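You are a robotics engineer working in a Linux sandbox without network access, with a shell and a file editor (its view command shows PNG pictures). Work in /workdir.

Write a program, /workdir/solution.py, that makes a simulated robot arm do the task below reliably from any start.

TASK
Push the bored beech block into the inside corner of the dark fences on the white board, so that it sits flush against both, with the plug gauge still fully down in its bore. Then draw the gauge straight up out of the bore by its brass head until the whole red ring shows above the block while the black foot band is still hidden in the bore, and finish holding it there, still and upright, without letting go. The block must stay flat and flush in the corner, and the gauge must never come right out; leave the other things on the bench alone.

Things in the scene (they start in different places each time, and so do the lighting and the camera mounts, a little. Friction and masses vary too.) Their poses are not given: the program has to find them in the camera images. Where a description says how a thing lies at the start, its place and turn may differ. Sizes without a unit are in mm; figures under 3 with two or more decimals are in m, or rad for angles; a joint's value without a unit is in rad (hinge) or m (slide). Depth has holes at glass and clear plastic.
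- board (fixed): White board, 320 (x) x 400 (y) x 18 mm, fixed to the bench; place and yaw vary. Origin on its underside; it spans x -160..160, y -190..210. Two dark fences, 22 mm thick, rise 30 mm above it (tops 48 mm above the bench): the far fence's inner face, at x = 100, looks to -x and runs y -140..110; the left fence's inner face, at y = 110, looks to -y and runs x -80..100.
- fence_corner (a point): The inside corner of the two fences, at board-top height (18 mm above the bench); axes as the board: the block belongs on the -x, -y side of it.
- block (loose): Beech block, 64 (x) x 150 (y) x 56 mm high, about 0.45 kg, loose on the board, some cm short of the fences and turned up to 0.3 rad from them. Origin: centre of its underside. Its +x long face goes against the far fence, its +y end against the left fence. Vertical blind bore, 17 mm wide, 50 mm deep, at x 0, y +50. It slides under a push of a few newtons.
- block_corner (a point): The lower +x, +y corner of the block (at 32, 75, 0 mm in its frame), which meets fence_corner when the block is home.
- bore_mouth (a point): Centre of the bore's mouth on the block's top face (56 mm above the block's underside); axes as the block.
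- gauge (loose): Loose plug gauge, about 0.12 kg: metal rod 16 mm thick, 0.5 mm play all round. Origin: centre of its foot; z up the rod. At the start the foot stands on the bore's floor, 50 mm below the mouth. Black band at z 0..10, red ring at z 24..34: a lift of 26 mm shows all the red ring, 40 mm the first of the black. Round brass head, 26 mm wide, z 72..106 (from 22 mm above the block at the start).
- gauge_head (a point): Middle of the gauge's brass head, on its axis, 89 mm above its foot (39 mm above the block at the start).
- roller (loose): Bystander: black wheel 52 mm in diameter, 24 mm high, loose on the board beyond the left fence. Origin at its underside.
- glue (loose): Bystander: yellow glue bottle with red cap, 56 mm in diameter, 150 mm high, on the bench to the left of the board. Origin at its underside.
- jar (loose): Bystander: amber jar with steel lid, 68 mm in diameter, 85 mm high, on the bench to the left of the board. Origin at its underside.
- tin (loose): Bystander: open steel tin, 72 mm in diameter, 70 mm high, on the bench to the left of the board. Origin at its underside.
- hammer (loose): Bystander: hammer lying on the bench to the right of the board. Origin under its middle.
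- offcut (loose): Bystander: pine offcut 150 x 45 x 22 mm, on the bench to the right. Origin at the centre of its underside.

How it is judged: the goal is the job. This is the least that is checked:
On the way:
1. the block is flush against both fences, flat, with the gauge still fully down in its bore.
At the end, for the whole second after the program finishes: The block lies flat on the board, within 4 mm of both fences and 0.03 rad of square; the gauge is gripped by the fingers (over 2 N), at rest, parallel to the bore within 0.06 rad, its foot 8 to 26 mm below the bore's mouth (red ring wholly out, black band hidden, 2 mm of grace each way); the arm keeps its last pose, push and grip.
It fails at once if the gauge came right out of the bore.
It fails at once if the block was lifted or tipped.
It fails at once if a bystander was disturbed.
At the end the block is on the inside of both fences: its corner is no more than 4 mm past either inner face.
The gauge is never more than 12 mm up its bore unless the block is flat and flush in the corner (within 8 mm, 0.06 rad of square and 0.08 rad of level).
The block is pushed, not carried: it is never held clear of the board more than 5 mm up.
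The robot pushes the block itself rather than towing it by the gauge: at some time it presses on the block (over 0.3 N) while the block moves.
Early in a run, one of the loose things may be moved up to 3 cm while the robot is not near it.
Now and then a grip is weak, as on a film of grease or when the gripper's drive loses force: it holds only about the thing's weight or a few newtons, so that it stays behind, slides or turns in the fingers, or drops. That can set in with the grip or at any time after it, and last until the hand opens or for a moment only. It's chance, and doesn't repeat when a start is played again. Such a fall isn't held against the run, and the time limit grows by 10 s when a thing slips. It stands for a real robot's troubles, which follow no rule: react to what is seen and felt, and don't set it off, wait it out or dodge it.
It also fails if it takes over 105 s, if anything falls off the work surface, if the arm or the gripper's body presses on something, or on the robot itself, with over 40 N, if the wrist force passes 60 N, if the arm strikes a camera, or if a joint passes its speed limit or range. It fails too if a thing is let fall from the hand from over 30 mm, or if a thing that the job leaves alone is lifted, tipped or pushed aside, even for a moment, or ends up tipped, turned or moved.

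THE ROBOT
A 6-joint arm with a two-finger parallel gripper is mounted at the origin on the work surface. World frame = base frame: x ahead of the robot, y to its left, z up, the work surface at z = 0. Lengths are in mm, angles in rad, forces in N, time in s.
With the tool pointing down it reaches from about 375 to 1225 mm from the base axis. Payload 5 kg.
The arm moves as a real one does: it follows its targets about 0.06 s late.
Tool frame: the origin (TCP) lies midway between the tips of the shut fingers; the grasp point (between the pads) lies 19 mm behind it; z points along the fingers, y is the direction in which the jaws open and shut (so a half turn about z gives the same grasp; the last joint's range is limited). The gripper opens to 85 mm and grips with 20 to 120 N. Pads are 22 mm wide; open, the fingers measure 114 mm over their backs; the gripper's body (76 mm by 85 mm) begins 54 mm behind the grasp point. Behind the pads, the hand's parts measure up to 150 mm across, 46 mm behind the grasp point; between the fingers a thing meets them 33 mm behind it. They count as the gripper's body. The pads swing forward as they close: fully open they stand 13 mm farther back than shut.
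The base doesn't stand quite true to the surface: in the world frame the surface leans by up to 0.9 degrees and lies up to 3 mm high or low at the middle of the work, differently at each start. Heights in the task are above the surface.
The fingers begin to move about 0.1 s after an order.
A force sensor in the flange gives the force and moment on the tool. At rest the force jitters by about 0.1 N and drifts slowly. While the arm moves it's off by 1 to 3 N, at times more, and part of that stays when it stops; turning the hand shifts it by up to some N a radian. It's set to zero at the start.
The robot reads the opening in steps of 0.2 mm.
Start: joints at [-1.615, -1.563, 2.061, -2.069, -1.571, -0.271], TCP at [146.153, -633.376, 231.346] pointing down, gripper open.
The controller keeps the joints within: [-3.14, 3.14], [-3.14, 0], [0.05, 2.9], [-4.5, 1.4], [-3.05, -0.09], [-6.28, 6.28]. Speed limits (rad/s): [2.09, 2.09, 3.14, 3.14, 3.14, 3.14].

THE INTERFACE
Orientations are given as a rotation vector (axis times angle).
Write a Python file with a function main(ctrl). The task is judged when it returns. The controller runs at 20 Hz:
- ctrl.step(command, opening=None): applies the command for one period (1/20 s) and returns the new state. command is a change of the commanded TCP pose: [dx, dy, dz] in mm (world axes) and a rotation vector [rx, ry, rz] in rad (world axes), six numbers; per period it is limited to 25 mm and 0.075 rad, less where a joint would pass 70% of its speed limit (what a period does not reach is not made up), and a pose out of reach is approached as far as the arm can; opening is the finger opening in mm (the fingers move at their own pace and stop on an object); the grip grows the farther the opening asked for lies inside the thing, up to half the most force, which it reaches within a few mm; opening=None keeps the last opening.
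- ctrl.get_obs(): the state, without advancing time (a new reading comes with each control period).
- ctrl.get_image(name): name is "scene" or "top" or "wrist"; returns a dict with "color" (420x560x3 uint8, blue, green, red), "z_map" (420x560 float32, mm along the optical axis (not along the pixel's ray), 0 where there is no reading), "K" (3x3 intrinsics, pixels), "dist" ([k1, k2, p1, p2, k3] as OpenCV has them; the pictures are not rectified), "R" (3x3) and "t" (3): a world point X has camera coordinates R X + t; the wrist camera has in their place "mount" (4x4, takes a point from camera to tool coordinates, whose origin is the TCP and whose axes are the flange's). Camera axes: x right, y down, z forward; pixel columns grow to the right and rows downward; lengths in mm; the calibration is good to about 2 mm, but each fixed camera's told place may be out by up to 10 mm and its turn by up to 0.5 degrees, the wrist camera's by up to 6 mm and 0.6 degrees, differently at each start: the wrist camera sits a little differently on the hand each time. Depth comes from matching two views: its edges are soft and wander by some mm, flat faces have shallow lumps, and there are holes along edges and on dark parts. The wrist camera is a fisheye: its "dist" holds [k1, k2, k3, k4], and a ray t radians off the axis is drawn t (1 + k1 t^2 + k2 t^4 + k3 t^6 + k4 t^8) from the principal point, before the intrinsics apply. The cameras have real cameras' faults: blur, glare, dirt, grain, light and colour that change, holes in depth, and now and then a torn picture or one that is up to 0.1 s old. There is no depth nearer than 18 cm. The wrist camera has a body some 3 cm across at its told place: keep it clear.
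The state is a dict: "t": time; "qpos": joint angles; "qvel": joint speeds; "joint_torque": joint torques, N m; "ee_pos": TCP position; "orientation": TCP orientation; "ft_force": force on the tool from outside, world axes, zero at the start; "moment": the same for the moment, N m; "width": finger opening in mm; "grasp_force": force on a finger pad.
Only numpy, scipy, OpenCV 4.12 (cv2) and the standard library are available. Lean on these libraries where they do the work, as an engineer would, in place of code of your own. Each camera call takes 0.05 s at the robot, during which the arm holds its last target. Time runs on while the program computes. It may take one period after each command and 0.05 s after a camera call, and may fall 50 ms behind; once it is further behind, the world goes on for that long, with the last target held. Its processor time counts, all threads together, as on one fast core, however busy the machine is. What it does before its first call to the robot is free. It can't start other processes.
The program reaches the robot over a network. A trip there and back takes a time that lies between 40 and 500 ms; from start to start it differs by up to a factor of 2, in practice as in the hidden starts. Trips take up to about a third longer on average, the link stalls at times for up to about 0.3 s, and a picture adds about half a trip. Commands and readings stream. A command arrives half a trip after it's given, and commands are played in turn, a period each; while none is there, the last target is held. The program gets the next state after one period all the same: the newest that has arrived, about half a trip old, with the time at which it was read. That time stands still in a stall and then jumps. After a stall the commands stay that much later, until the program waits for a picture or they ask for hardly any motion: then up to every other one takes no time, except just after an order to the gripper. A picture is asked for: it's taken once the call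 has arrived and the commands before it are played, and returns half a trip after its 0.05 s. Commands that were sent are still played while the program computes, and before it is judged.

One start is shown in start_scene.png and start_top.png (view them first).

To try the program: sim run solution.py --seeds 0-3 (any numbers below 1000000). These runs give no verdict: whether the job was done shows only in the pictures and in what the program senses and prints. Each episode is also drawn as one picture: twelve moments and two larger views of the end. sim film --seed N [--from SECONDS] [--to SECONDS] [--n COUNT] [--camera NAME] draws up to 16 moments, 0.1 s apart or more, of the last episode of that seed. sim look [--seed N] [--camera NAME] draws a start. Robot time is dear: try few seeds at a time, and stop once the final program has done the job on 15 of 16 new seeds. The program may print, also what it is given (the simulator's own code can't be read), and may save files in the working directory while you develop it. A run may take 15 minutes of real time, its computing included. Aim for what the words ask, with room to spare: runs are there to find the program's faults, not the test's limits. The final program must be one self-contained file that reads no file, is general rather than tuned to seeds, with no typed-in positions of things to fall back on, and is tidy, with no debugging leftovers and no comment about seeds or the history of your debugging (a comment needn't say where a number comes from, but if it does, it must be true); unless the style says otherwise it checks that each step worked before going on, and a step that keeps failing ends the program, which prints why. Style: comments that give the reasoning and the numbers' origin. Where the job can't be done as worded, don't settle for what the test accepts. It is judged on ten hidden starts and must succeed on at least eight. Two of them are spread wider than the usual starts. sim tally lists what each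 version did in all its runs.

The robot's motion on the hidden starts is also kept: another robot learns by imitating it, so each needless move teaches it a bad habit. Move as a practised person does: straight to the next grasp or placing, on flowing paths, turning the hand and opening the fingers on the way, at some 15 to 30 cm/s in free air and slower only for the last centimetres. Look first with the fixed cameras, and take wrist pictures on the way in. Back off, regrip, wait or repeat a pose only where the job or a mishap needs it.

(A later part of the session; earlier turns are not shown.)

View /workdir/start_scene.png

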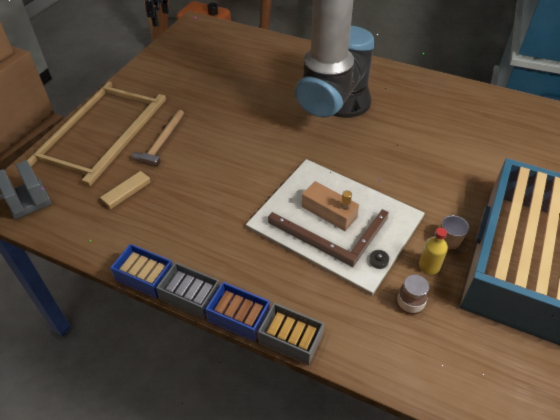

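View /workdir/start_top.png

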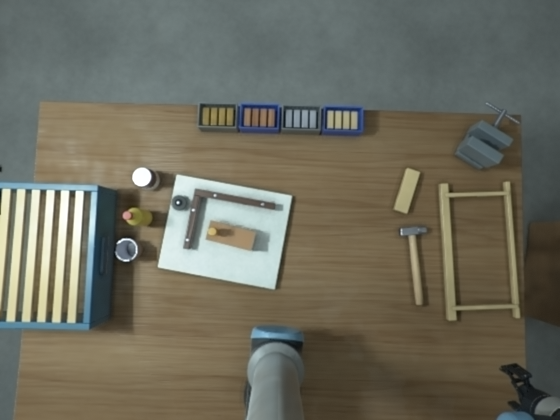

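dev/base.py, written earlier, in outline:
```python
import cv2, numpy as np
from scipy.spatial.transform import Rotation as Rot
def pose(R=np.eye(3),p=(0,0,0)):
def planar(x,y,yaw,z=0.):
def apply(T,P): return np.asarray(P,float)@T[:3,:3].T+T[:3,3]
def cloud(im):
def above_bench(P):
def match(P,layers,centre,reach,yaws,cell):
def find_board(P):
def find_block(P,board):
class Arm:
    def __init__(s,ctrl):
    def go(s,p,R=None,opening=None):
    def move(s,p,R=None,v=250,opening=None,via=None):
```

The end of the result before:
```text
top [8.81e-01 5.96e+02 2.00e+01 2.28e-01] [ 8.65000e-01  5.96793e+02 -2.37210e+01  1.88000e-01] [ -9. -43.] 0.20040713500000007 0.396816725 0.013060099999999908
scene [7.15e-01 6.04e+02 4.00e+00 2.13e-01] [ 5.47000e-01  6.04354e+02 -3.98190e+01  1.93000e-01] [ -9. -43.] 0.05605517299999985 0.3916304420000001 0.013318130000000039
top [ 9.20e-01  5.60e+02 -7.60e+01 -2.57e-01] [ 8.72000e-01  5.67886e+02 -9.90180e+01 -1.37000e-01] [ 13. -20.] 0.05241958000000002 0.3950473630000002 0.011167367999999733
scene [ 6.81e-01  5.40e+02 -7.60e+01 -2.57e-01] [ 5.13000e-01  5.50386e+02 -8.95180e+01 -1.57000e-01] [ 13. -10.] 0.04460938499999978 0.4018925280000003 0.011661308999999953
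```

```bash
cd /workdir; cat > dev/ex_body.py <<'E'
import pickle,time
def hand(yaw,lean): return Rot.from_euler('z',yaw).as_matrix()@Rot.from_euler('y',-lean).as_matrix()@DOWN
def main(ctrl):
    D={'pics':[]}
    def pic(name,tag):
        o0=ctrl.get_obs(); im=ctrl.get_image(name); D['pics'].append((tag,name,im,ctrl.get_obs(),o0,a.p.copy(),a.R.as_rotvec())); return im
    a=Arm(ctrl)
    try:
        P=above_bench(cloud(pic('top','start'))); pic('scene','start'); b=find_board(P)[1:]; k=find_block(P,b)[1:]
        D['b']=b;D['k']=k; B=planar(*b,18); K=planar(*k,18); L=0.33
        h=apply(K,(-75,0,110))
        a.move(h,hand(k[2],L),opening=70,via=np.array([h[0]-20,-450,230])); a.hold(2)
        pic('wrist','hover')
        a.move(apply(K,(-70,0,8)),v=150); a.hold(2); pic('wrist','pre1')
        y=(np.linalg.inv(B)@K)[1,3]
        a.move(apply(B,(8,y,8)),hand(b[2],L),v=50)
        def creep(d,f=14,n=220):
            a.hold(8); f0=a.o['ft_force']
            for i in range(n):
                a.go(a.p+d*.2)
                if (f0-a.o['ft_force'])@d>f: break
            a.hold(12)
        creep(B[:3,0]); pic('wrist','end1')
        x=apply(np.linalg.inv(B),a.p)[0]
        a.move(apply(B,(x-22,y-30,14)),v=100,opening=0)
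        a.move(apply(B,(x+36,y-115,12)),hand(b[2]+np.pi/2,L),via=apply(B,(x-35,y-130,16)),v=100); a.hold(2)
        pic('wrist','pre2')
        a.move(apply(B,(x+36,-68,12)),v=50)
        creep(B[:3,1]); pic('wrist','end2')
        y=apply(np.linalg.inv(B),a.p)[1]
        a.move(apply(B,(x+36,y-10,80)),v=100)
        a.move(apply(B,(x+42,y+135,135)),hand(b[2]+np.pi/2,0),via=apply(B,(x+36,y,150)),v=100,opening=55); a.hold(2)
        pic('wrist','over'); pic('scene','over')
        a.move(apply(B,(x+42,y+135,80)),v=50); a.hold(2)
        pic('wrist','around')
    finally:
        D['log']=a.log; f='/workdir/data/e_%d.pkl'%int(time.time()*1000); print(f); pickle.dump(D,open(f,'wb'))
E
cat dev/base.py dev/ex_body.py > dev/ex.py; sim run dev/ex.py --seeds 2-3
```

```text
seed 2: ran (32.84 s, 0.18 s of it while the program computed)
  peaks (forces smoothed over 0.04 s; joint_speed as a share of its limit): {'wrist_N': 53.32, 'joint_speed': 0.35}
  printed:
    /workdir/data/e_1799224056193.pkl
seed 3: stopped at 15.81 s: the force at the wrist passed 60 N (15.81 s, 0.17 s of it while the program computed)
  peaks (forces smoothed over 0.04 s; joint_speed as a share of its limit): {'wrist_N': 60.05, 'joint_speed': 0.25}
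  printed:
    /workdir/data/e_1799224046614.pkl
seed 2 drawn, picture: /workdir/pics/film_4_2.png
seed 3 drawn, picture: /workdir/pics/film_4_3.png
2 run
```

View /workdir/pics/film_4_2.png

```bash
cd /workdir; cat > dev/v2.py <<'E'
import sys;sys.path.insert(0,'dev')
from base import *
import pickle,glob
np.set_printoptions(precision=2,suppress=True,linewidth=200)
ims=[]
for f in sorted(glob.glob('data/e_*.pkl')):
    D=pickle.load(open(f,'rb')); print(f,D['b'],D['k']); B=planar(*D['b'],18); Bi=np.linalg.inv(B)
    for tag,n,im,o,o0,p,r in D['pics']:
        print(tag,n,o0['t'],o['t'],o['ee_pos']-p,(Rot.from_rotvec(o['orientation'])*Rot.from_rotvec(r).inv()).as_rotvec()*1000,o['qpos'])
        if n=='wrist': ims.append(im['color'])
    L=D['log']
    for i,(p,r,o) in enumerate(L):
        F=Bi[:3,:3]@o['ft_force']
        if np.linalg.norm(F)>5 or i%15==0: print(i,round(o['t'],2),apply(Bi,p),apply(Bi,o['ee_pos']),F,o['width'],round(o['grasp_force'],1))
while len(ims)%3: ims.append(ims[0]*0)
cv2.imwrite('pics/v.png',np.vstack([np.hstack(ims[i:i+3]) for i in range(0,len(ims),3)]))
E
python3 dev/v2.py
```

View /workdir/pics/v.png

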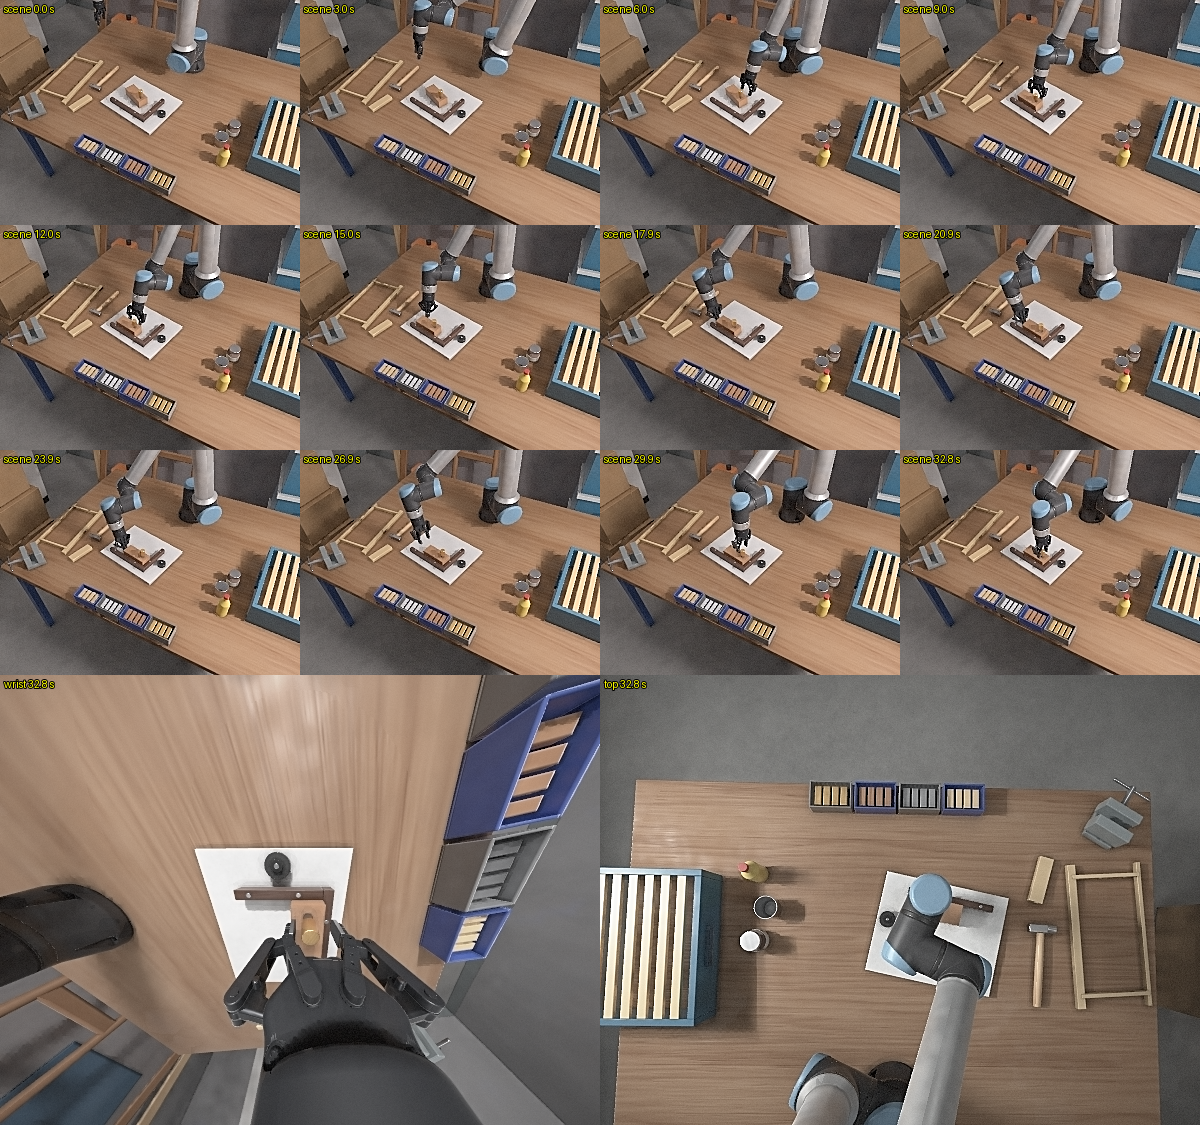

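```text
data/e_1799224046614.pkl (np.int64(520), np.int64(-72), np.float64(0.04340734641020973)) (np.float64(506.8018114907146), np.float64(-113.97174147163697), np.float64(-0.15659265358979046))
start top 0.0 0.1583 [-0.02 -0.   -0.01] [ 0.02  0.01 -0.03] [-1.62 -1.56  2.06 -2.07 -1.57 -0.27]
start scene 0.2083 0.4583 [-0.01  0.01 -0.02] [ 0.04  0.02 -0.01] [-1.61 -1.56  2.06 -2.07 -1.57 -0.27]
hover wrist 4.3583 4.6167 [-0.02  0.03 -0.02] [0.01 0.02 0.03] [-0.77 -1.98  2.69 -2.56 -1.38 -0.59]
pre1 wrist 5.7333 6.0 [-0.03  0.02 -0.07] [ 0.13  0.13 -0.02] [-0.76 -1.62  2.79 -3.01 -1.39 -0.58]
0 0.63 [-397.55 -544.44  213.34] [-397.86 -544.64  213.36] [-0.15 -0.04  0.12] 85.32000000000001 0.0
15 1.38 [-335.45 -500.9   211.57] [-359.61 -518.99  212.62] [-1.78 -1.37  0.54] 70.02 0.0
30 2.12 [-224.15 -389.19  197.83] [-254.03 -425.06  203.37] [-1.11 -0.44  0.77] 70.02 0.0
45 2.85 [-135.71 -231.01  165.14] [-157.36 -281.    176.69] [ 0.12 -0.38 -0.35] 70.02 0.0
60 3.62 [-95.84 -81.94 126.  ] [-102.27 -116.44  135.59] [-1.55 -0.66 -0.69] 70.02 0.0
75 4.36 [-88.51 -26.46 110.  ] [-88.79 -28.55 110.57] [-1.94 -0.59 -0.83] 70.02 0.0
90 5.36 [-84.58 -27.26  28.22] [-85.72 -27.06  53.15] [-1.03  0.3   0.23] 70.02 0.0
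105 6.33 [-79.68 -28.05   8.  ] [-82.59 -27.61   7.99] [-2.16  0.37 -0.86] 70.02 0.0
120 7.09 [-52.3  -32.21   8.  ] [-60.99 -30.87   7.99] [-1.51  0.13 -0.45] 70.02 0.0
135 7.85 [-16.48 -37.64   8.  ] [-26.54 -36.13   8.03] [-4.04 -0.81  0.92] 70.02 0.7
150 8.57 [  6.66 -41.16   8.  ] [  1.59 -40.4    8.  ] [-3.22  0.35  0.26] 70.02 0.7
165 9.35 [  8.6  -41.36   8.  ] [  7.97 -41.37   8.  ] [-3.73  0.26  0.43] 70.02 0.6
180 10.1 [ 11.6  -41.36   8.  ] [ 10.81 -41.36   7.99] [-3.61  0.37  0.77] 70.02 0.7
195 10.84 [ 14.6  -41.36   8.  ] [ 13.79 -41.37   8.  ] [-4.    0.19  0.38] 70.02 0.7
210 11.59 [ 17.6  -41.36   8.  ] [ 16.62 -41.37   8.  ] [-4.22  0.04  0.43] 70.02 0.7
225 12.35 [ 20.6  -41.36   8.  ] [ 19.65 -41.36   7.99] [-3.81  0.15  0.66] 70.02 0.7
240 13.08 [ 23.6  -41.36   8.  ] [ 22.58 -41.35   7.99] [-4.11  0.13  0.41] 70.02 0.7
255 13.84 [ 26.6  -41.36   8.  ] [ 25.63 -41.37   8.01] [-4.    0.06  0.68] 70.02 0.7
270 14.59 [ 29.6  -41.36   8.  ] [ 28.63 -41.37   8.  ] [-4.18  0.2   0.64] 70.02 0.7
282 15.18 [ 32.   -41.36   8.  ] [ 30.49 -41.28   7.87] [-11.72   0.5    6.22] 70.02 4.4
283 15.25 [ 32.2  -41.36   8.  ] [ 30.51 -41.28   7.87] [-12.17   0.68   6.43] 70.02 4.6
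284 15.29 [ 32.4  -41.36   8.  ] [ 30.57 -41.27   7.85] [-14.35   0.47   8.13] 70.02 5.7
285 15.32 [ 32.6  -41.36   8.  ] [ 30.65 -41.27   7.83] [-16.7    0.66   9.86] 70.02 6.9
286 15.39 [ 32.8  -41.36   8.  ] [ 30.76 -41.26   7.77] [-21.32   0.68  13.81] 70.02 9.3
287 15.45 [ 32.8  -41.36   8.  ] [ 30.88 -41.27   7.74] [-26.06   0.4   17.46] 70.02 11.5
288 15.5 [ 32.8  -41.36   8.  ] [ 30.96 -41.26   7.7 ] [-29.61   0.54  20.66] 70.02 13.4
289 15.53 [ 32.8  -41.36   8.  ] [ 30.99 -41.26   7.67] [-31.56   0.36  22.18] 70.02 14.4
290 15.57 [ 32.8  -41.36   8.  ] [ 31.06 -41.26   7.65] [-35.09   0.24  25.12] 70.02 16.1
291 15.62 [ 32.8  -41.36   8.  ] [ 31.15 -41.24   7.6 ] [-39.68   0.38  29.39] 70.02 18.5
292 15.68 [ 32.8  -41.36   8.  ] [ 31.26 -41.24   7.58] [-44.65   0.33  33.42] 70.02 20.9
293 15.72 [ 32.8  -41.36   8.  ] [ 31.31 -41.24   7.54] [-48.15   0.22  36.41] 70.02 22.7
data/e_1799224056193.pkl (np.int64(504), np.int64(-144), np.float64(-0.21159265358979054)) (np.float64(497.6994810224731), np.float64(-169.83093010141042), np.float64(-0.4315926535897907))
start top 0.0 0.275 [-0.02 -0.01  0.02] [-0.02 -0.01 -0.  ] [-1.62 -1.56  2.06 -2.07 -1.57 -0.27]
start scene 0.3167 0.6167 [-0.01 -0.01  0.02] [-0.05 -0.01  0.01] [-1.61 -1.56  2.06 -2.07 -1.57 -0.27]
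hover wrist 4.3417 4.6917 [-0.01  0.02 -0.  ] [ 0.02 -0.02  0.04] [-0.79 -1.94  2.68 -2.63 -1.46 -0.34]
pre1 wrist 5.8417 6.2583 [-0.02  0.02 -0.04] [0.11 0.05 0.02] [-0.78 -1.58  2.77 -3.07 -1.46 -0.33]
end1 wrist 12.9667 13.3417 [-1.46  0.42 -0.58] [-0.22  2.37 -0.62] [-0.74 -1.45  2.61 -3.02 -1.41 -0.51]
pre2 wrist 16.4417 16.7917 [ 0.02 -0.01  0.02] [ 0.04 -0.03 -0.  ] [-0.92 -1.34  2.23 -2.25 -1.32 -2.31]
end2 wrist 24.6417 25.0167 [-0.19 -1.96  0.3 ] [-3.54  0.76 -0.57] [-0.8  -1.37  2.3  -2.31 -1.3  -2.19]
over wrist 28.5417 28.9083 [-0.01  0.04  0.01] [0.04 0.01 0.06] [-0.43 -1.58  2.25 -2.23 -1.57 -1.79]
over scene 28.9083 29.1917 [-0.01 -0.01  0.  ] [ 0.03 -0.   -0.01] [-0.43 -1.58  2.25 -2.23 -1.57 -1.79]
around wrist 30.9583 31.4417 [-0.04  0.   -0.02] [ 0.05  0.06 -0.02] [-0.43 -1.51  2.29 -2.36 -1.57 -1.79]
0 0.8 [-246.81 -553.32  213.33] [-247.09 -553.62  213.35] [-0.13 -0.    0.12] 85.32000000000001 0.0
15 1.54 [-193.56 -489.96  211.2 ] [-221.48 -524.92  212.8 ] [-0.53  0.18 -1.35] 70.02 0.0
30 2.31 [-110.98 -346.29  194.92] [-137.34 -402.23  203.02] [1.   0.83 0.08] 70.02 0.0
45 3.05 [ -68.57 -172.73  158.05] [ -77.31 -234.22  173.02] [ 0.41 -0.65  0.75] 70.02 0.0
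60 3.82 [-70.31 -38.06 119.04] [-67.26 -73.83 130.18] [-0.88  2.19  1.35] 70.02 0.0
75 4.73 [-73.46 -10.31 100.31] [-73.93 -10.21 110.  ] [-0.42  1.91  0.92] 70.02 0.0
90 5.63 [-69.17 -11.27  10.6 ] [-70.94 -10.9   48.34] [-1.13  2.02  0.6 ] 70.02 0.0
105 6.81 [-58.76 -13.34   8.  ] [-65.39 -12.03   8.01] [0.17 2.21 0.94] 70.02 0.0
120 7.57 [-25.72 -19.89   8.  ] [-38.24 -17.44   7.97] [-2.38  1.76  1.28] 70.02 0.7
135 8.31 [  3.56 -25.7    8.  ] [ -4.81 -24.02   7.94] [-2.88  2.65  0.07] 70.02 0.8
150 9.06 [  8.   -26.58   8.  ] [  7.87 -26.54   7.93] [-2.39  2.09  0.83] 70.02 0.7
165 9.75 [ 11.   -26.58   8.  ] [  9.7  -26.54   7.93] [-2.78  1.86  1.17] 70.02 0.8
180 10.57 [ 14.   -26.58   8.  ] [ 12.66 -26.54   7.93] [-2.94  1.86  0.58] 70.02 0.9
195 11.31 [ 17.   -26.58   8.  ] [ 15.62 -26.53   7.92] [-2.91  1.8   1.43] 70.02 0.9
210 12.0 [ 20.   -26.58   8.  ] [ 18.35 -26.56   7.9 ] [-4.49  1.17  2.18] 70.02 1.8
211 12.05 [ 20.2  -26.58   8.  ] [ 18.52 -26.56   7.89] [-5.71  0.72  2.68] 70.02 2.5
212 12.17 [ 20.4  -26.58   8.  ] [ 18.81 -26.56   7.8 ] [-9.73  0.12  4.3 ] 70.02 4.4
213 12.21 [ 20.6  -26.58   8.  ] [ 18.91 -26.55   7.76] [-11.46  -0.75   5.91] 70.02 5.4
214 12.26 [ 20.8  -26.58   8.  ] [ 19.   -26.56   7.71] [-14.45  -1.3    8.22] 70.02 6.8
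215 12.28 [ 21.   -26.58   8.  ] [ 19.08 -26.57   7.7 ] [-16.12  -1.4    9.57] 70.02 7.6
216 12.33 [ 21.2  -26.58   8.  ] [ 19.16 -26.55   7.66] [-19.26  -1.61  12.14] 70.02 9.3
217 12.39 [ 21.2  -26.58   8.  ] [ 19.27 -26.55   7.61] [-23.51  -2.06  15.75] 70.02 11.3
218 12.45 [ 21.2  -26.58   8.  ] [ 19.35 -26.53   7.56] [-27.72  -2.42  19.28] 70.02 13.4
219 12.5 [ 21.2  -26.58   8.  ] [ 19.44 -26.53   7.52] [-31.47  -3.04  22.43] 70.02 15.3
220 12.57 [ 21.2  -26.58   8.  ] [ 19.56 -26.51   7.48] [-36.61  -3.16  26.99] 70.02 17.9
221 12.59 [ 21.2  -26.58   8.  ] [ 19.59 -26.51   7.45] [-38.89  -3.48  28.83] 70.02 18.9
222 12.62 [ 21.2  -26.58   8.  ] [ 19.64 -26.5    7.42] [-41.57  -3.58  31.47] 70.02 20.3
223 12.67 [ 21.2  -26.58   8.  ] [ 19.68 -26.51   7.41] [-43.48  -3.75  33.14] 70.02 21.2
224 12.7 [ 21.2  -26.58   8.  ] [ 19.67 -26.51   7.4 ] [-43.17  -3.87  33.48] 70.02 21.2
225 12.81 [ 21.2  -26.58   8.  ] [ 19.69 -26.49   7.42] [-42.65  -3.47  32.77] 70.02 20.8
226 12.82 [ 21.2  -26.58   8.  ] [ 19.69 -26.5    7.42] [-42.67  -3.44  32.73] 70.02 20.8
227 12.86 [ 21.2  -26.58   8.  ] [ 19.7  -26.5    7.44] [-42.41  -3.39  32.54] 70.02 20.7
228 12.97 [ 21.2  -26.58   8.  ] [ 19.68 -26.49   7.41] [-42.41  -3.38  32.72] 70.02 20.7
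229 13.36 [ 20.77 -27.17   8.12] [ 19.69 -26.5    7.43] [-42.44  -3.42  32.79] 70.02 20.7
230 13.4 [ 19.57 -28.8    8.44] [ 19.69 -26.49   7.42] [-42.45  -3.43  32.89] 70.02 20.7
231 13.48 [ 17.76 -31.27   8.94] [ 19.68 -26.47   7.41] [-42.51  -3.49  32.71] 70.02 20.7
232 13.54 [ 15.5  -34.36   9.56] [ 19.68 -26.49   7.42] [-42.65  -3.37  32.72] 70.02 20.7
233 13.58 [ 12.92 -37.86  10.26] [ 19.62 -26.64   7.46] [-38.03  -1.21  28.99] 70.02 18.5
234 13.62 [ 10.2  -41.58  11.  ] [ 19.42 -26.84   7.51] [-27.83   4.51  21.83] 70.02 13.7
235 13.68 [  7.48 -45.29  11.74] [ 18.75 -27.58   7.72] [-18.29  10.11  12.68] 65.52000000000001 8.8
236 13.72 [  4.9  -48.8   12.44] [ 17.96 -28.69   7.94] [-9.43  8.45  3.95] 58.32 4.2
240 13.93 [ -0.8  -56.58  14.  ] [  9.32 -42.69  11.2 ] [-0.38  2.61  0.24] 26.82 0.0
255 14.69 [ -2.31 -96.78  14.6 ] [ -2.61 -75.68  14.31] [-0.82  2.73  1.18] 0.0 0.0
265 15.18 [   9.09 -130.37   14.43] [   0.57 -113.12   14.64] [-3.08  3.95  0.24] 0.0 0.0
270 15.43 [  20.68 -139.56   13.93] [   7.48 -128.24   14.46] [-2.41  2.61  0.67] 0.0 0.0
285 16.17 [  55.62 -141.9    12.09] [  44.79 -143.43   12.73] [-4.16  1.45 -0.11] 0.0 0.0
300 17.32 [  57.2  -132.29   12.  ] [  57.2  -139.23   12.  ] [-3.87  1.61  0.45] 0.0 0.0
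315 18.08 [ 57.2  -98.68  12.  ] [  57.22 -112.3    12.05] [-4.54 -0.58  1.07] 0.0 0.9
318 18.23 [ 57.2  -91.57  12.  ] [  57.2  -105.02   12.05] [-4.53 -1.22  1.76] -0.0 1.2
319 18.29 [ 57.2  -89.29  12.  ] [  57.2  -102.18   12.06] [-5.42 -0.85  2.3 ] -0.0 1.2
320 18.33 [ 57.2  -87.08  12.  ] [  57.2  -100.13   12.05] [-5.33 -1.48  2.08] -0.0 1.4
321 18.38 [ 57.2  -84.93  12.  ] [ 57.2  -97.75  12.07] [-5.35 -2.11  2.79] -0.0 1.4
322 18.44 [ 57.2  -82.87  12.  ] [ 57.21 -94.95  12.08] [-5.87 -0.95  3.03] 0.0 1.3
323 18.48 [ 57.2  -80.91  12.  ] [ 57.21 -93.39  12.09] [-5.35 -0.77  2.19] 0.0 1.3
324 18.52 [ 57.2  -79.04  12.  ] [ 57.23 -91.09  12.11] [-5.95 -0.87  1.46] -0.0 1.5
325 18.59 [ 57.2  -77.29  12.  ] [ 57.22 -88.07  12.08] [-5.82 -1.19  1.77] 0.0 1.3
326 18.62 [ 57.2  -75.65  12.  ] [ 57.23 -86.63  12.09] [-5.69 -1.47  2.7 ] 0.0 1.4
327 18.68 [ 57.2  -74.15  12.  ] [ 57.22 -84.75  12.09] [-5.36 -2.34  2.95] 0.0 1.4
328 18.74 [ 57.2  -72.79  12.  ] [ 57.23 -82.15  12.1 ] [-5.44 -0.59  2.6 ] 0.0 1.4
329 18.79 [ 57.2  -71.58  12.  ] [ 57.22 -80.24  12.08] [-5.25 -0.58  2.88] 0.0 1.2
330 18.84 [ 57.2  -70.52  12.  ] [ 57.23 -78.41  12.1 ] [-4.86 -1.01  2.33] 0.0 1.3
331 18.87 [ 57.2  -69.64  12.  ] [ 57.23 -77.55  12.09] [-5.12 -1.36  2.45] 0.0 1.4
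332 18.92 [ 57.2  -68.94  12.  ] [ 57.26 -75.93  12.11] [-5.51 -0.95  2.22] 0.0 1.2
333 18.97 [ 57.2  -68.42  12.  ] [ 57.24 -74.42  12.1 ] [-5.75 -0.86  2.38] 0.0 1.4
334 18.97 [ 57.2  -68.11  12.  ] [ 57.24 -74.42  12.1 ] [-5.75 -0.86  2.38] 0.0 1.4
335 18.97 [ 57.2 -68.   12. ] [ 57.24 -74.42  12.1 ] [-5.75 -0.86  2.38] 0.0 1.4
336 19.13 [ 57.2 -68.   12. ] [ 57.24 -70.47  12.09] [-5.28 -1.44  2.5 ] 0.0 1.3
337 19.2 [ 57.2 -68.   12. ] [ 57.24 -69.84  12.11] [-5.35 -0.98  2.35] 0.0 1.2
338 19.23 [ 57.2 -68.   12. ] [ 57.23 -69.8   12.09] [-5.21 -1.17  2.26] 0.0 1.2
339 19.27 [ 57.2 -68.   12. ] [ 57.24 -69.74  12.09] [-5.66 -2.17  2.45] 0.0 1.5
340 19.32 [ 57.2 -68.   12. ] [ 57.25 -69.2   12.09] [-5.68 -1.2   2.56] 0.0 1.3
341 19.38 [ 57.2 -68.   12. ] [ 57.25 -68.71  12.1 ] [-5.44 -1.07  2.18] 0.0 1.3
342 19.41 [ 57.2 -68.   12. ] [ 57.25 -68.46  12.1 ] [-5.37 -1.27  1.99] 0.0 1.3
343 19.46 [ 57.2 -68.   12. ] [ 57.23 -68.23  12.09] [-5.02 -1.14  2.24] 0.0 1.3
344 19.53 [ 57.2 -67.8  12. ] [ 57.25 -68.21  12.1 ] [-5.1  -1.22  2.22] 0.0 1.3
345 19.57 [ 57.2 -67.6  12. ] [ 57.24 -68.2   12.1 ] [-5.34 -1.16  2.15] 0.0 1.3
346 19.63 [ 57.2 -67.4  12. ] [ 57.25 -68.22  12.09] [-5.1  -1.23  2.35] 0.0 1.2
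347 19.68 [ 57.2 -67.2  12. ] [ 57.24 -68.2   12.09] [-5.32 -1.21  2.33] 0.0 1.2
348 19.75 [ 57.2 -67.   12. ] [ 57.26 -68.13  12.1 ] [-5.5  -1.47  2.4 ] 0.0 1.3
349 19.78 [ 57.2 -66.8  12. ] [ 57.25 -68.    12.1 ] [-5.42 -1.51  2.49] 0.0 1.3
350 19.83 [ 57.2 -66.6  12. ] [ 57.26 -67.81  12.09] [-5.39 -1.53  2.38] 0.0 1.3
351 19.88 [ 57.2 -66.4  12. ] [ 57.24 -67.61  12.1 ] [-5.8  -1.38  2.6 ] 0.0 1.3
352 19.95 [ 57.2 -66.2  12. ] [ 57.24 -67.41  12.08] [-5.18 -1.39  2.29] 0.0 1.4
353 19.99 [ 57.2 -66.   12. ] [ 57.24 -67.32  12.09] [-5.47 -1.53  2.33] 0.0 1.4
354 20.03 [ 57.2 -65.8  12. ] [ 57.25 -67.18  12.11] [-5.65 -1.63  2.74] 0.0 1.4
355 20.07 [ 57.2 -65.6  12. ] [ 57.25 -66.89  12.12] [-5.56 -1.57  2.49] 0.0 1.3
356 20.12 [ 57.2 -65.4  12. ] [ 57.24 -66.64  12.09] [-5.17 -1.19  2.22] 0.0 1.3
357 20.18 [ 57.2 -65.2  12. ] [ 57.24 -66.42  12.1 ] [-5.68 -1.32  2.24] 0.0 1.3
358 20.25 [ 57.2 -65.   12. ] [ 57.26 -66.24  12.11] [-5.34 -1.38  2.26] 0.0 1.3
359 20.3 [ 57.2 -64.8  12. ] [ 57.25 -66.05  12.11] [-5.63 -1.66  2.32] 0.0 1.3
360 20.32 [ 57.2 -64.6  12. ] [ 57.25 -65.96  12.09] [-5.54 -1.46  2.51] 0.0 1.3
361 20.37 [ 57.2 -64.4  12. ] [ 57.26 -65.78  12.1 ] [-5.81 -1.68  2.2 ] 0.0 1.3
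362 20.44 [ 57.2 -64.2  12. ] [ 57.26 -65.46  12.1 ] [-5.59 -1.56  2.62] 0.0 1.3
363 20.48 [ 57.2 -64.   12. ] [ 57.24 -65.3   12.1 ] [-5.49 -1.34  2.46] 0.0 1.3
364 20.53 [ 57.2 -63.8  12. ] [ 57.25 -65.09  12.09] [-5.45 -1.53  2.22] 0.0 1.3
365 20.57 [ 57.2 -63.6  12. ] [ 57.25 -64.94  12.11] [-5.59 -1.63  2.16] 0.0 1.4
366 20.61 [ 57.2 -63.4  12. ] [ 57.25 -64.79  12.11] [-5.52 -1.38  2.59] 0.0 1.4
367 20.66 [ 57.2 -63.2  12. ] [ 57.25 -64.61  12.1 ] [-5.5 -1.5  2.6] 0.0 1.4
368 20.73 [ 57.2 -63.   12. ] [ 57.25 -64.35  12.11] [-5.47 -1.47  2.5 ] 0.0 1.4
369 20.78 [ 57.2 -62.8  12. ] [ 57.26 -64.1   12.1 ] [-5.7  -1.62  2.51] 0.0 1.4
370 20.84 [ 57.2 -62.6  12. ] [ 57.25 -63.86  12.1 ] [-5.77 -1.93  2.69] 0.0 1.4
371 20.89 [ 57.2 -62.4  12. ] [ 57.25 -63.67  12.1 ] [-5.82 -1.91  2.74] 0.0 1.4
372 20.95 [ 57.2 -62.2  12. ] [ 57.25 -63.44  12.1 ] [-5.34 -1.61  2.46] 0.0 1.3
373 21.0 [ 57.2 -62.   12. ] [ 57.25 -63.24  12.11] [-5.45 -1.38  2.64] 0.0 1.3
374 21.05 [ 57.2 -61.8  12. ] [ 57.25 -63.05  12.1 ] [-5.62 -1.06  2.77] 0.0 1.3
375 21.08 [ 57.2 -61.6  12. ] [ 57.25 -62.89  12.09] [-5.39 -1.04  2.53] 0.0 1.3
376 21.13 [ 57.2 -61.4  12. ] [ 57.25 -62.7   12.1 ] [-5.71 -1.52  2.62] 0.0 1.4
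377 21.18 [ 57.2 -61.2  12. ] [ 57.24 -62.52  12.1 ] [-5.84 -1.34  2.78] 0.0 1.4
378 21.22 [ 57.2 -61.   12. ] [ 57.25 -62.37  12.09] [-6.03 -1.09  2.76] 0.0 1.4
379 21.27 [ 57.2 -60.8  12. ] [ 57.25 -62.18  12.11] [-5.92 -1.45  2.68] 0.0 1.4
380 21.32 [ 57.2 -60.6  12. ] [ 57.24 -61.94  12.1 ] [-5.73 -1.34  2.85] 0.0 1.4
381 21.38 [ 57.2 -60.4  12. ] [ 57.26 -61.7   12.1 ] [-5.44 -1.27  2.22] 0.0 1.3
382 21.43 [ 57.2 -60.2  12. ] [ 57.25 -61.5   12.11] [-5.27 -1.34  2.28] 0.0 1.3
383 21.48 [ 57.2 -60.   12. ] [ 57.25 -61.3   12.1 ] [-5.5  -1.43  2.6 ] 0.0 1.3
384 21.55 [ 57.2 -59.8  12. ] [ 57.26 -61.03  12.09] [-5.36 -1.41  2.53] 0.0 1.3
385 21.6 [ 57.2 -59.6  12. ] [ 57.25 -60.83  12.1 ] [-5.71 -1.6   2.77] 0.0 1.3
386 21.62 [ 57.2 -59.4  12. ] [ 57.26 -60.77  12.1 ] [-5.59 -1.4   2.59] 0.0 1.3
387 21.67 [ 57.2 -59.2  12. ] [ 57.24 -60.56  12.09] [-5.8  -1.57  3.16] 0.0 1.3
388 21.73 [ 57.2 -59.   12. ] [ 57.25 -60.34  12.11] [-5.5  -1.59  2.86] 0.0 1.4
389 21.78 [ 57.2 -58.8  12. ] [ 57.26 -60.11  12.11] [-5.58 -1.78  2.86] 0.0 1.4
390 21.83 [ 57.2 -58.6  12. ] [ 57.25 -59.91  12.11] [-5.05 -1.91  2.48] 0.0 1.4
391 21.88 [ 57.2 -58.4  12. ] [ 57.27 -59.71  12.12] [-5.2  -2.19  3.06] 0.0 1.3
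392 21.94 [ 57.2 -58.2  12. ] [ 57.26 -59.47  12.11] [-5.27 -2.09  2.87] 0.0 1.3
393 21.98 [ 57.2 -58.   12. ] [ 57.25 -59.32  12.1 ] [-5.18 -2.07  2.74] 0.0 1.4
394 22.03 [ 57.2 -57.8  12. ] [ 57.26 -59.12  12.11] [-5.03 -1.94  2.63] 0.0 1.3
395 22.09 [ 57.2 -57.6  12. ] [ 57.25 -58.87  12.09] [-4.83 -2.05  2.58] 0.0 1.3
396 22.14 [ 57.2 -57.4  12. ] [ 57.26 -58.66  12.12] [-5.37 -1.71  2.82] 0.0 1.3
397 22.19 [ 57.2 -57.2  12. ] [ 57.26 -58.47  12.1 ] [-5.5  -1.59  2.78] 0.0 1.3
398 22.23 [ 57.2 -57.   12. ] [ 57.26 -58.33  12.1 ] [-5.17 -1.59  2.76] 0.0 1.3
399 22.27 [ 57.2 -56.8  12. ] [ 57.26 -58.13  12.11] [-5.45 -1.8   3.2 ] 0.0 1.3
400 22.34 [ 57.2 -56.6  12. ] [ 57.25 -57.86  12.1 ] [-5.06 -1.6   2.81] 0.0 1.3
401 22.39 [ 57.2 -56.4  12. ] [ 57.26 -57.68  12.11] [-5.   -1.75  2.91] 0.0 1.3
402 22.45 [ 57.2 -56.2  12. ] [ 57.25 -57.43  12.11] [-5.51 -1.8   2.79] 0.0 1.3
403 22.5 [ 57.2 -56.   12. ] [ 57.26 -57.26  12.12] [-5.57 -2.07  2.6 ] 0.0 1.3
404 22.53 [ 57.2 -55.8  12. ] [ 57.26 -57.14  12.11] [-5.47 -2.27  2.62] 0.0 1.4
405 22.58 [ 57.2 -55.6  12. ] [ 57.26 -56.83  12.1 ] [-5.25 -2.2   2.74] 0.0 1.3
406 22.64 [ 57.2 -55.4  12. ] [ 57.25 -56.52  12.1 ] [-5.19 -1.81  2.72] 0.0 1.3
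407 22.7 [ 57.2 -55.2  12. ] [ 57.26 -56.42  12.12] [-5.29 -1.94  2.67] 0.0 1.3
408 22.74 [ 57.2 -55.   12. ] [ 57.26 -56.31  12.12] [-5.43 -2.09  2.67] 0.0 1.3
409 22.79 [ 57.2 -54.8  12. ] [ 57.26 -56.13  12.11] [-5.61 -2.16  2.79] 0.0 1.3
410 22.82 [ 57.2 -54.6  12. ] [ 57.27 -56.04  12.1 ] [-5.27 -1.76  2.9 ] 0.0 1.3
411 22.85 [ 57.2 -54.4  12. ] [ 57.27 -55.91  12.11] [-5.5  -1.78  2.48] 0.0 1.3
412 22.93 [ 57.2 -54.2  12. ] [ 57.25 -55.6   12.1 ] [-5.44 -1.78  2.61] 0.0 1.3
413 22.99 [ 57.2 -54.   12. ] [ 57.26 -55.32  12.1 ] [-5.77 -2.21  2.57] 0.0 1.4
414 23.04 [ 57.2 -53.8  12. ] [ 57.27 -54.99  12.11] [-5.65 -1.48  2.74] 0.0 1.3
415 23.09 [ 57.2 -53.6  12. ] [ 57.27 -54.74  12.11] [-5.53 -1.69  3.07] 0.0 1.4
416 23.14 [ 57.2 -53.4  12. ] [ 57.26 -54.54  12.11] [-5.71 -1.77  3.39] 0.0 1.3
417 23.19 [ 57.2 -53.2  12. ] [ 57.27 -54.39  12.11] [-5.58 -1.92  3.21] 0.0 1.4
418 23.2 [ 57.2 -53.   12. ] [ 57.25 -54.36  12.1 ] [-5.62 -1.66  3.26] 0.0 1.4
419 23.23 [ 57.2 -52.8  12. ] [ 57.25 -54.23  12.11] [-5.54 -1.69  3.3 ] 0.0 1.4
420 23.34 [ 57.2 -52.6  12. ] [ 57.25 -53.79  12.1 ] [-5.72 -1.7   3.36] 0.0 1.4
421 23.37 [ 57.2 -52.4  12. ] [ 57.25 -53.71  12.1 ] [-5.91 -1.43  3.67] 0.0 1.4
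422 23.42 [ 57.2 -52.2  12. ] [ 57.24 -53.49  12.1 ] [-5.57 -1.34  2.78] 0.0 1.3
423 23.48 [ 57.2 -52.   12. ] [ 57.26 -53.27  12.11] [-5.65 -1.66  3.04] 0.0 1.3
424 23.52 [ 57.2 -51.8  12. ] [ 57.28 -53.09  12.12] [-5.78 -1.74  3.09] 0.0 1.3
425 23.57 [ 57.2 -51.6  12. ] [ 57.26 -52.9   12.1 ] [-5.42 -1.89  3.17] 0.0 1.3
426 23.64 [ 57.2 -51.4  12. ] [ 57.28 -52.62  12.12] [-6.   -2.92  3.2 ] -0.0 2.0
427 23.69 [ 57.2 -51.2  12. ] [ 57.27 -52.5   12.13] [-6.82 -4.88  3.5 ] -0.0 2.9
428 23.75 [ 57.2 -51.   12. ] [ 57.29 -52.43  12.15] [-7.19 -6.81  3.61] -0.0 4.0
429 23.8 [ 57.2 -50.8  12. ] [ 57.3  -52.38  12.17] [-7.71 -8.19  3.46] -0.0 4.6
430 23.83 [ 57.2 -50.6  12. ] [ 57.32 -52.34  12.18] [-8.11 -9.43  3.4 ] -0.0 5.2
431 23.88 [ 57.2 -50.4  12. ] [ 57.33 -52.26  12.19] [ -8.57 -11.26   3.31] -0.0 6.1
432 23.94 [ 57.2 -50.2  12. ] [ 57.36 -52.17  12.22] [ -9.34 -13.77   3.02] -0.0 7.2
433 23.98 [ 57.2 -50.   12. ] [ 57.35 -52.13  12.21] [-10.01 -15.13   2.83] -0.0 8.0
434 24.03 [ 57.2 -49.8  12. ] [ 57.36 -52.06  12.23] [-10.42 -16.77   2.52] -0.0 9.0
435 24.07 [ 57.2 -49.8  12. ] [ 57.37 -52.    12.23] [-10.66 -18.55   2.43] -0.0 9.8
436 24.13 [ 57.2 -49.8  12. ] [ 57.4  -51.93  12.26] [-11.29 -20.7    2.35] -0.0 10.9
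437 24.18 [ 57.2 -49.8  12. ] [ 57.4  -51.86  12.26] [-11.71 -22.43   2.05] -0.0 11.9
438 24.24 [ 57.2 -49.8  12. ] [ 57.42 -51.79  12.28] [-12.44 -24.85   1.66] -0.0 13.0
439 24.24 [ 57.2 -49.8  12. ] [ 57.42 -51.79  12.28] [-12.44 -24.85   1.66] -0.0 13.0
440 24.33 [ 57.2 -49.8  12. ] [ 57.43 -51.73  12.29] [-12.88 -26.3    1.37] -0.0 13.7
441 24.39 [ 57.2 -49.8  12. ] [ 57.43 -51.74  12.29] [-12.78 -26.2    1.18] -0.0 13.6
442 24.44 [ 57.2 -49.8  12. ] [ 57.44 -51.76  12.3 ] [-12.75 -26.11   1.34] -0.0 13.6
443 24.49 [ 57.2 -49.8  12. ] [ 57.42 -51.74  12.29] [-12.7  -26.04   1.43] -0.0 13.6
444 24.52 [ 57.2 -49.8  12. ] [ 57.44 -51.76  12.29] [-12.85 -26.09   1.32] -0.0 13.6
445 24.59 [ 57.2 -49.8  12. ] [ 57.43 -51.76  12.3 ] [-12.71 -26.11   1.48] -0.0 13.6
446 24.64 [ 57.2 -49.8  12. ] [ 57.42 -51.77  12.3 ] [-12.82 -26.09   1.48] -0.0 13.6
447 25.06 [ 57.2  -49.87  12.45] [ 57.44 -51.76  12.3 ] [-12.74 -26.09   1.38] -0.0 13.5
448 25.06 [ 57.2  -50.05  13.73] [ 57.44 -51.76  12.3 ] [-12.74 -26.09   1.38] -0.0 13.5
449 25.18 [ 57.2  -50.35  15.77] [ 57.42 -51.75  12.29] [-12.9  -26.06   1.14] -0.0 13.6
450 25.22 [ 57.2  -50.75  18.46] [ 57.42 -51.77  12.29] [-12.73 -25.95   1.35] -0.0 13.6
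451 25.28 [ 57.2  -51.23  21.73] [ 57.42 -51.74  12.29] [-12.82 -26.15   1.48] -0.0 13.6
452 25.33 [ 57.2  -51.78  25.48] [ 57.4  -51.77  12.4 ] [-11.   -26.31  -3.23] -0.0 13.6
453 25.36 [ 57.2  -52.39  29.63] [ 57.32 -51.77  12.55] [-10.27 -25.94  -4.98] -0.0 13.4
454 25.41 [ 57.2  -53.05  34.09] [ 57.28 -51.87  13.46] [ -9.41 -24.39  -5.8 ] -0.0 13.0
455 25.48 [ 57.2  -53.74  38.76] [ 57.26 -52.1   16.29] [ -8.96 -21.27  -4.67] -0.0 11.0
456 25.52 [ 57.2  -54.44  43.57] [ 57.26 -52.24  18.06] [ -7.95 -18.57  -4.42] 0.0 9.8
457 25.57 [ 57.2  -55.16  48.43] [ 57.23 -52.45  21.18] [ -6.77 -13.85  -3.34] 0.0 7.5
458 25.64 [ 57.2  -55.86  53.24] [ 57.17 -52.78  26.77] [-4.79 -4.88 -2.35] 0.0 3.3
459 25.67 [ 57.2  -56.55  57.91] [ 57.14 -52.88  28.83] [-4.04 -2.38 -2.57] 0.0 1.8
465 25.96 [ 57.2  -59.55  78.27] [ 57.2  -56.31  56.25] [-3.48  0.93  0.63] 0.0 0.0
480 26.71 [ 57.41 -51.68 103.23] [ 57.15 -58.77  85.53] [-3.61  0.87 -0.83] 40.68 0.0
485 26.98 [ 57.84 -39.83 116.75] [ 57.3  -54.42  98.15] [-4.76  1.26 -1.12] 55.080000000000005 0.0
494 27.43 [ 59.44  -0.94 133.8 ] [ 58.15 -32.55 121.96] [-5.29  0.67  0.34] 55.080000000000005 0.0
495 27.49 [ 59.67   4.54 134.84] [ 58.35 -28.03 124.54] [-2.61  1.4  -0.69] 55.080000000000005 0.0
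510 28.22 [ 62.96  79.72 135.58] [ 61.61  49.13 137.58] [-2.83  0.56  0.36] 55.080000000000005 0.0
525 29.66 [ 63.2   85.2  124.96] [ 63.24  85.19 132.65] [-3.93  1.57  0.48] 55.080000000000005 0.0
540 30.4 [63.2  85.2  90.04] [ 63.2   85.21 103.01] [-3.46  1.7  -0.08] 55.080000000000005 0.0
```

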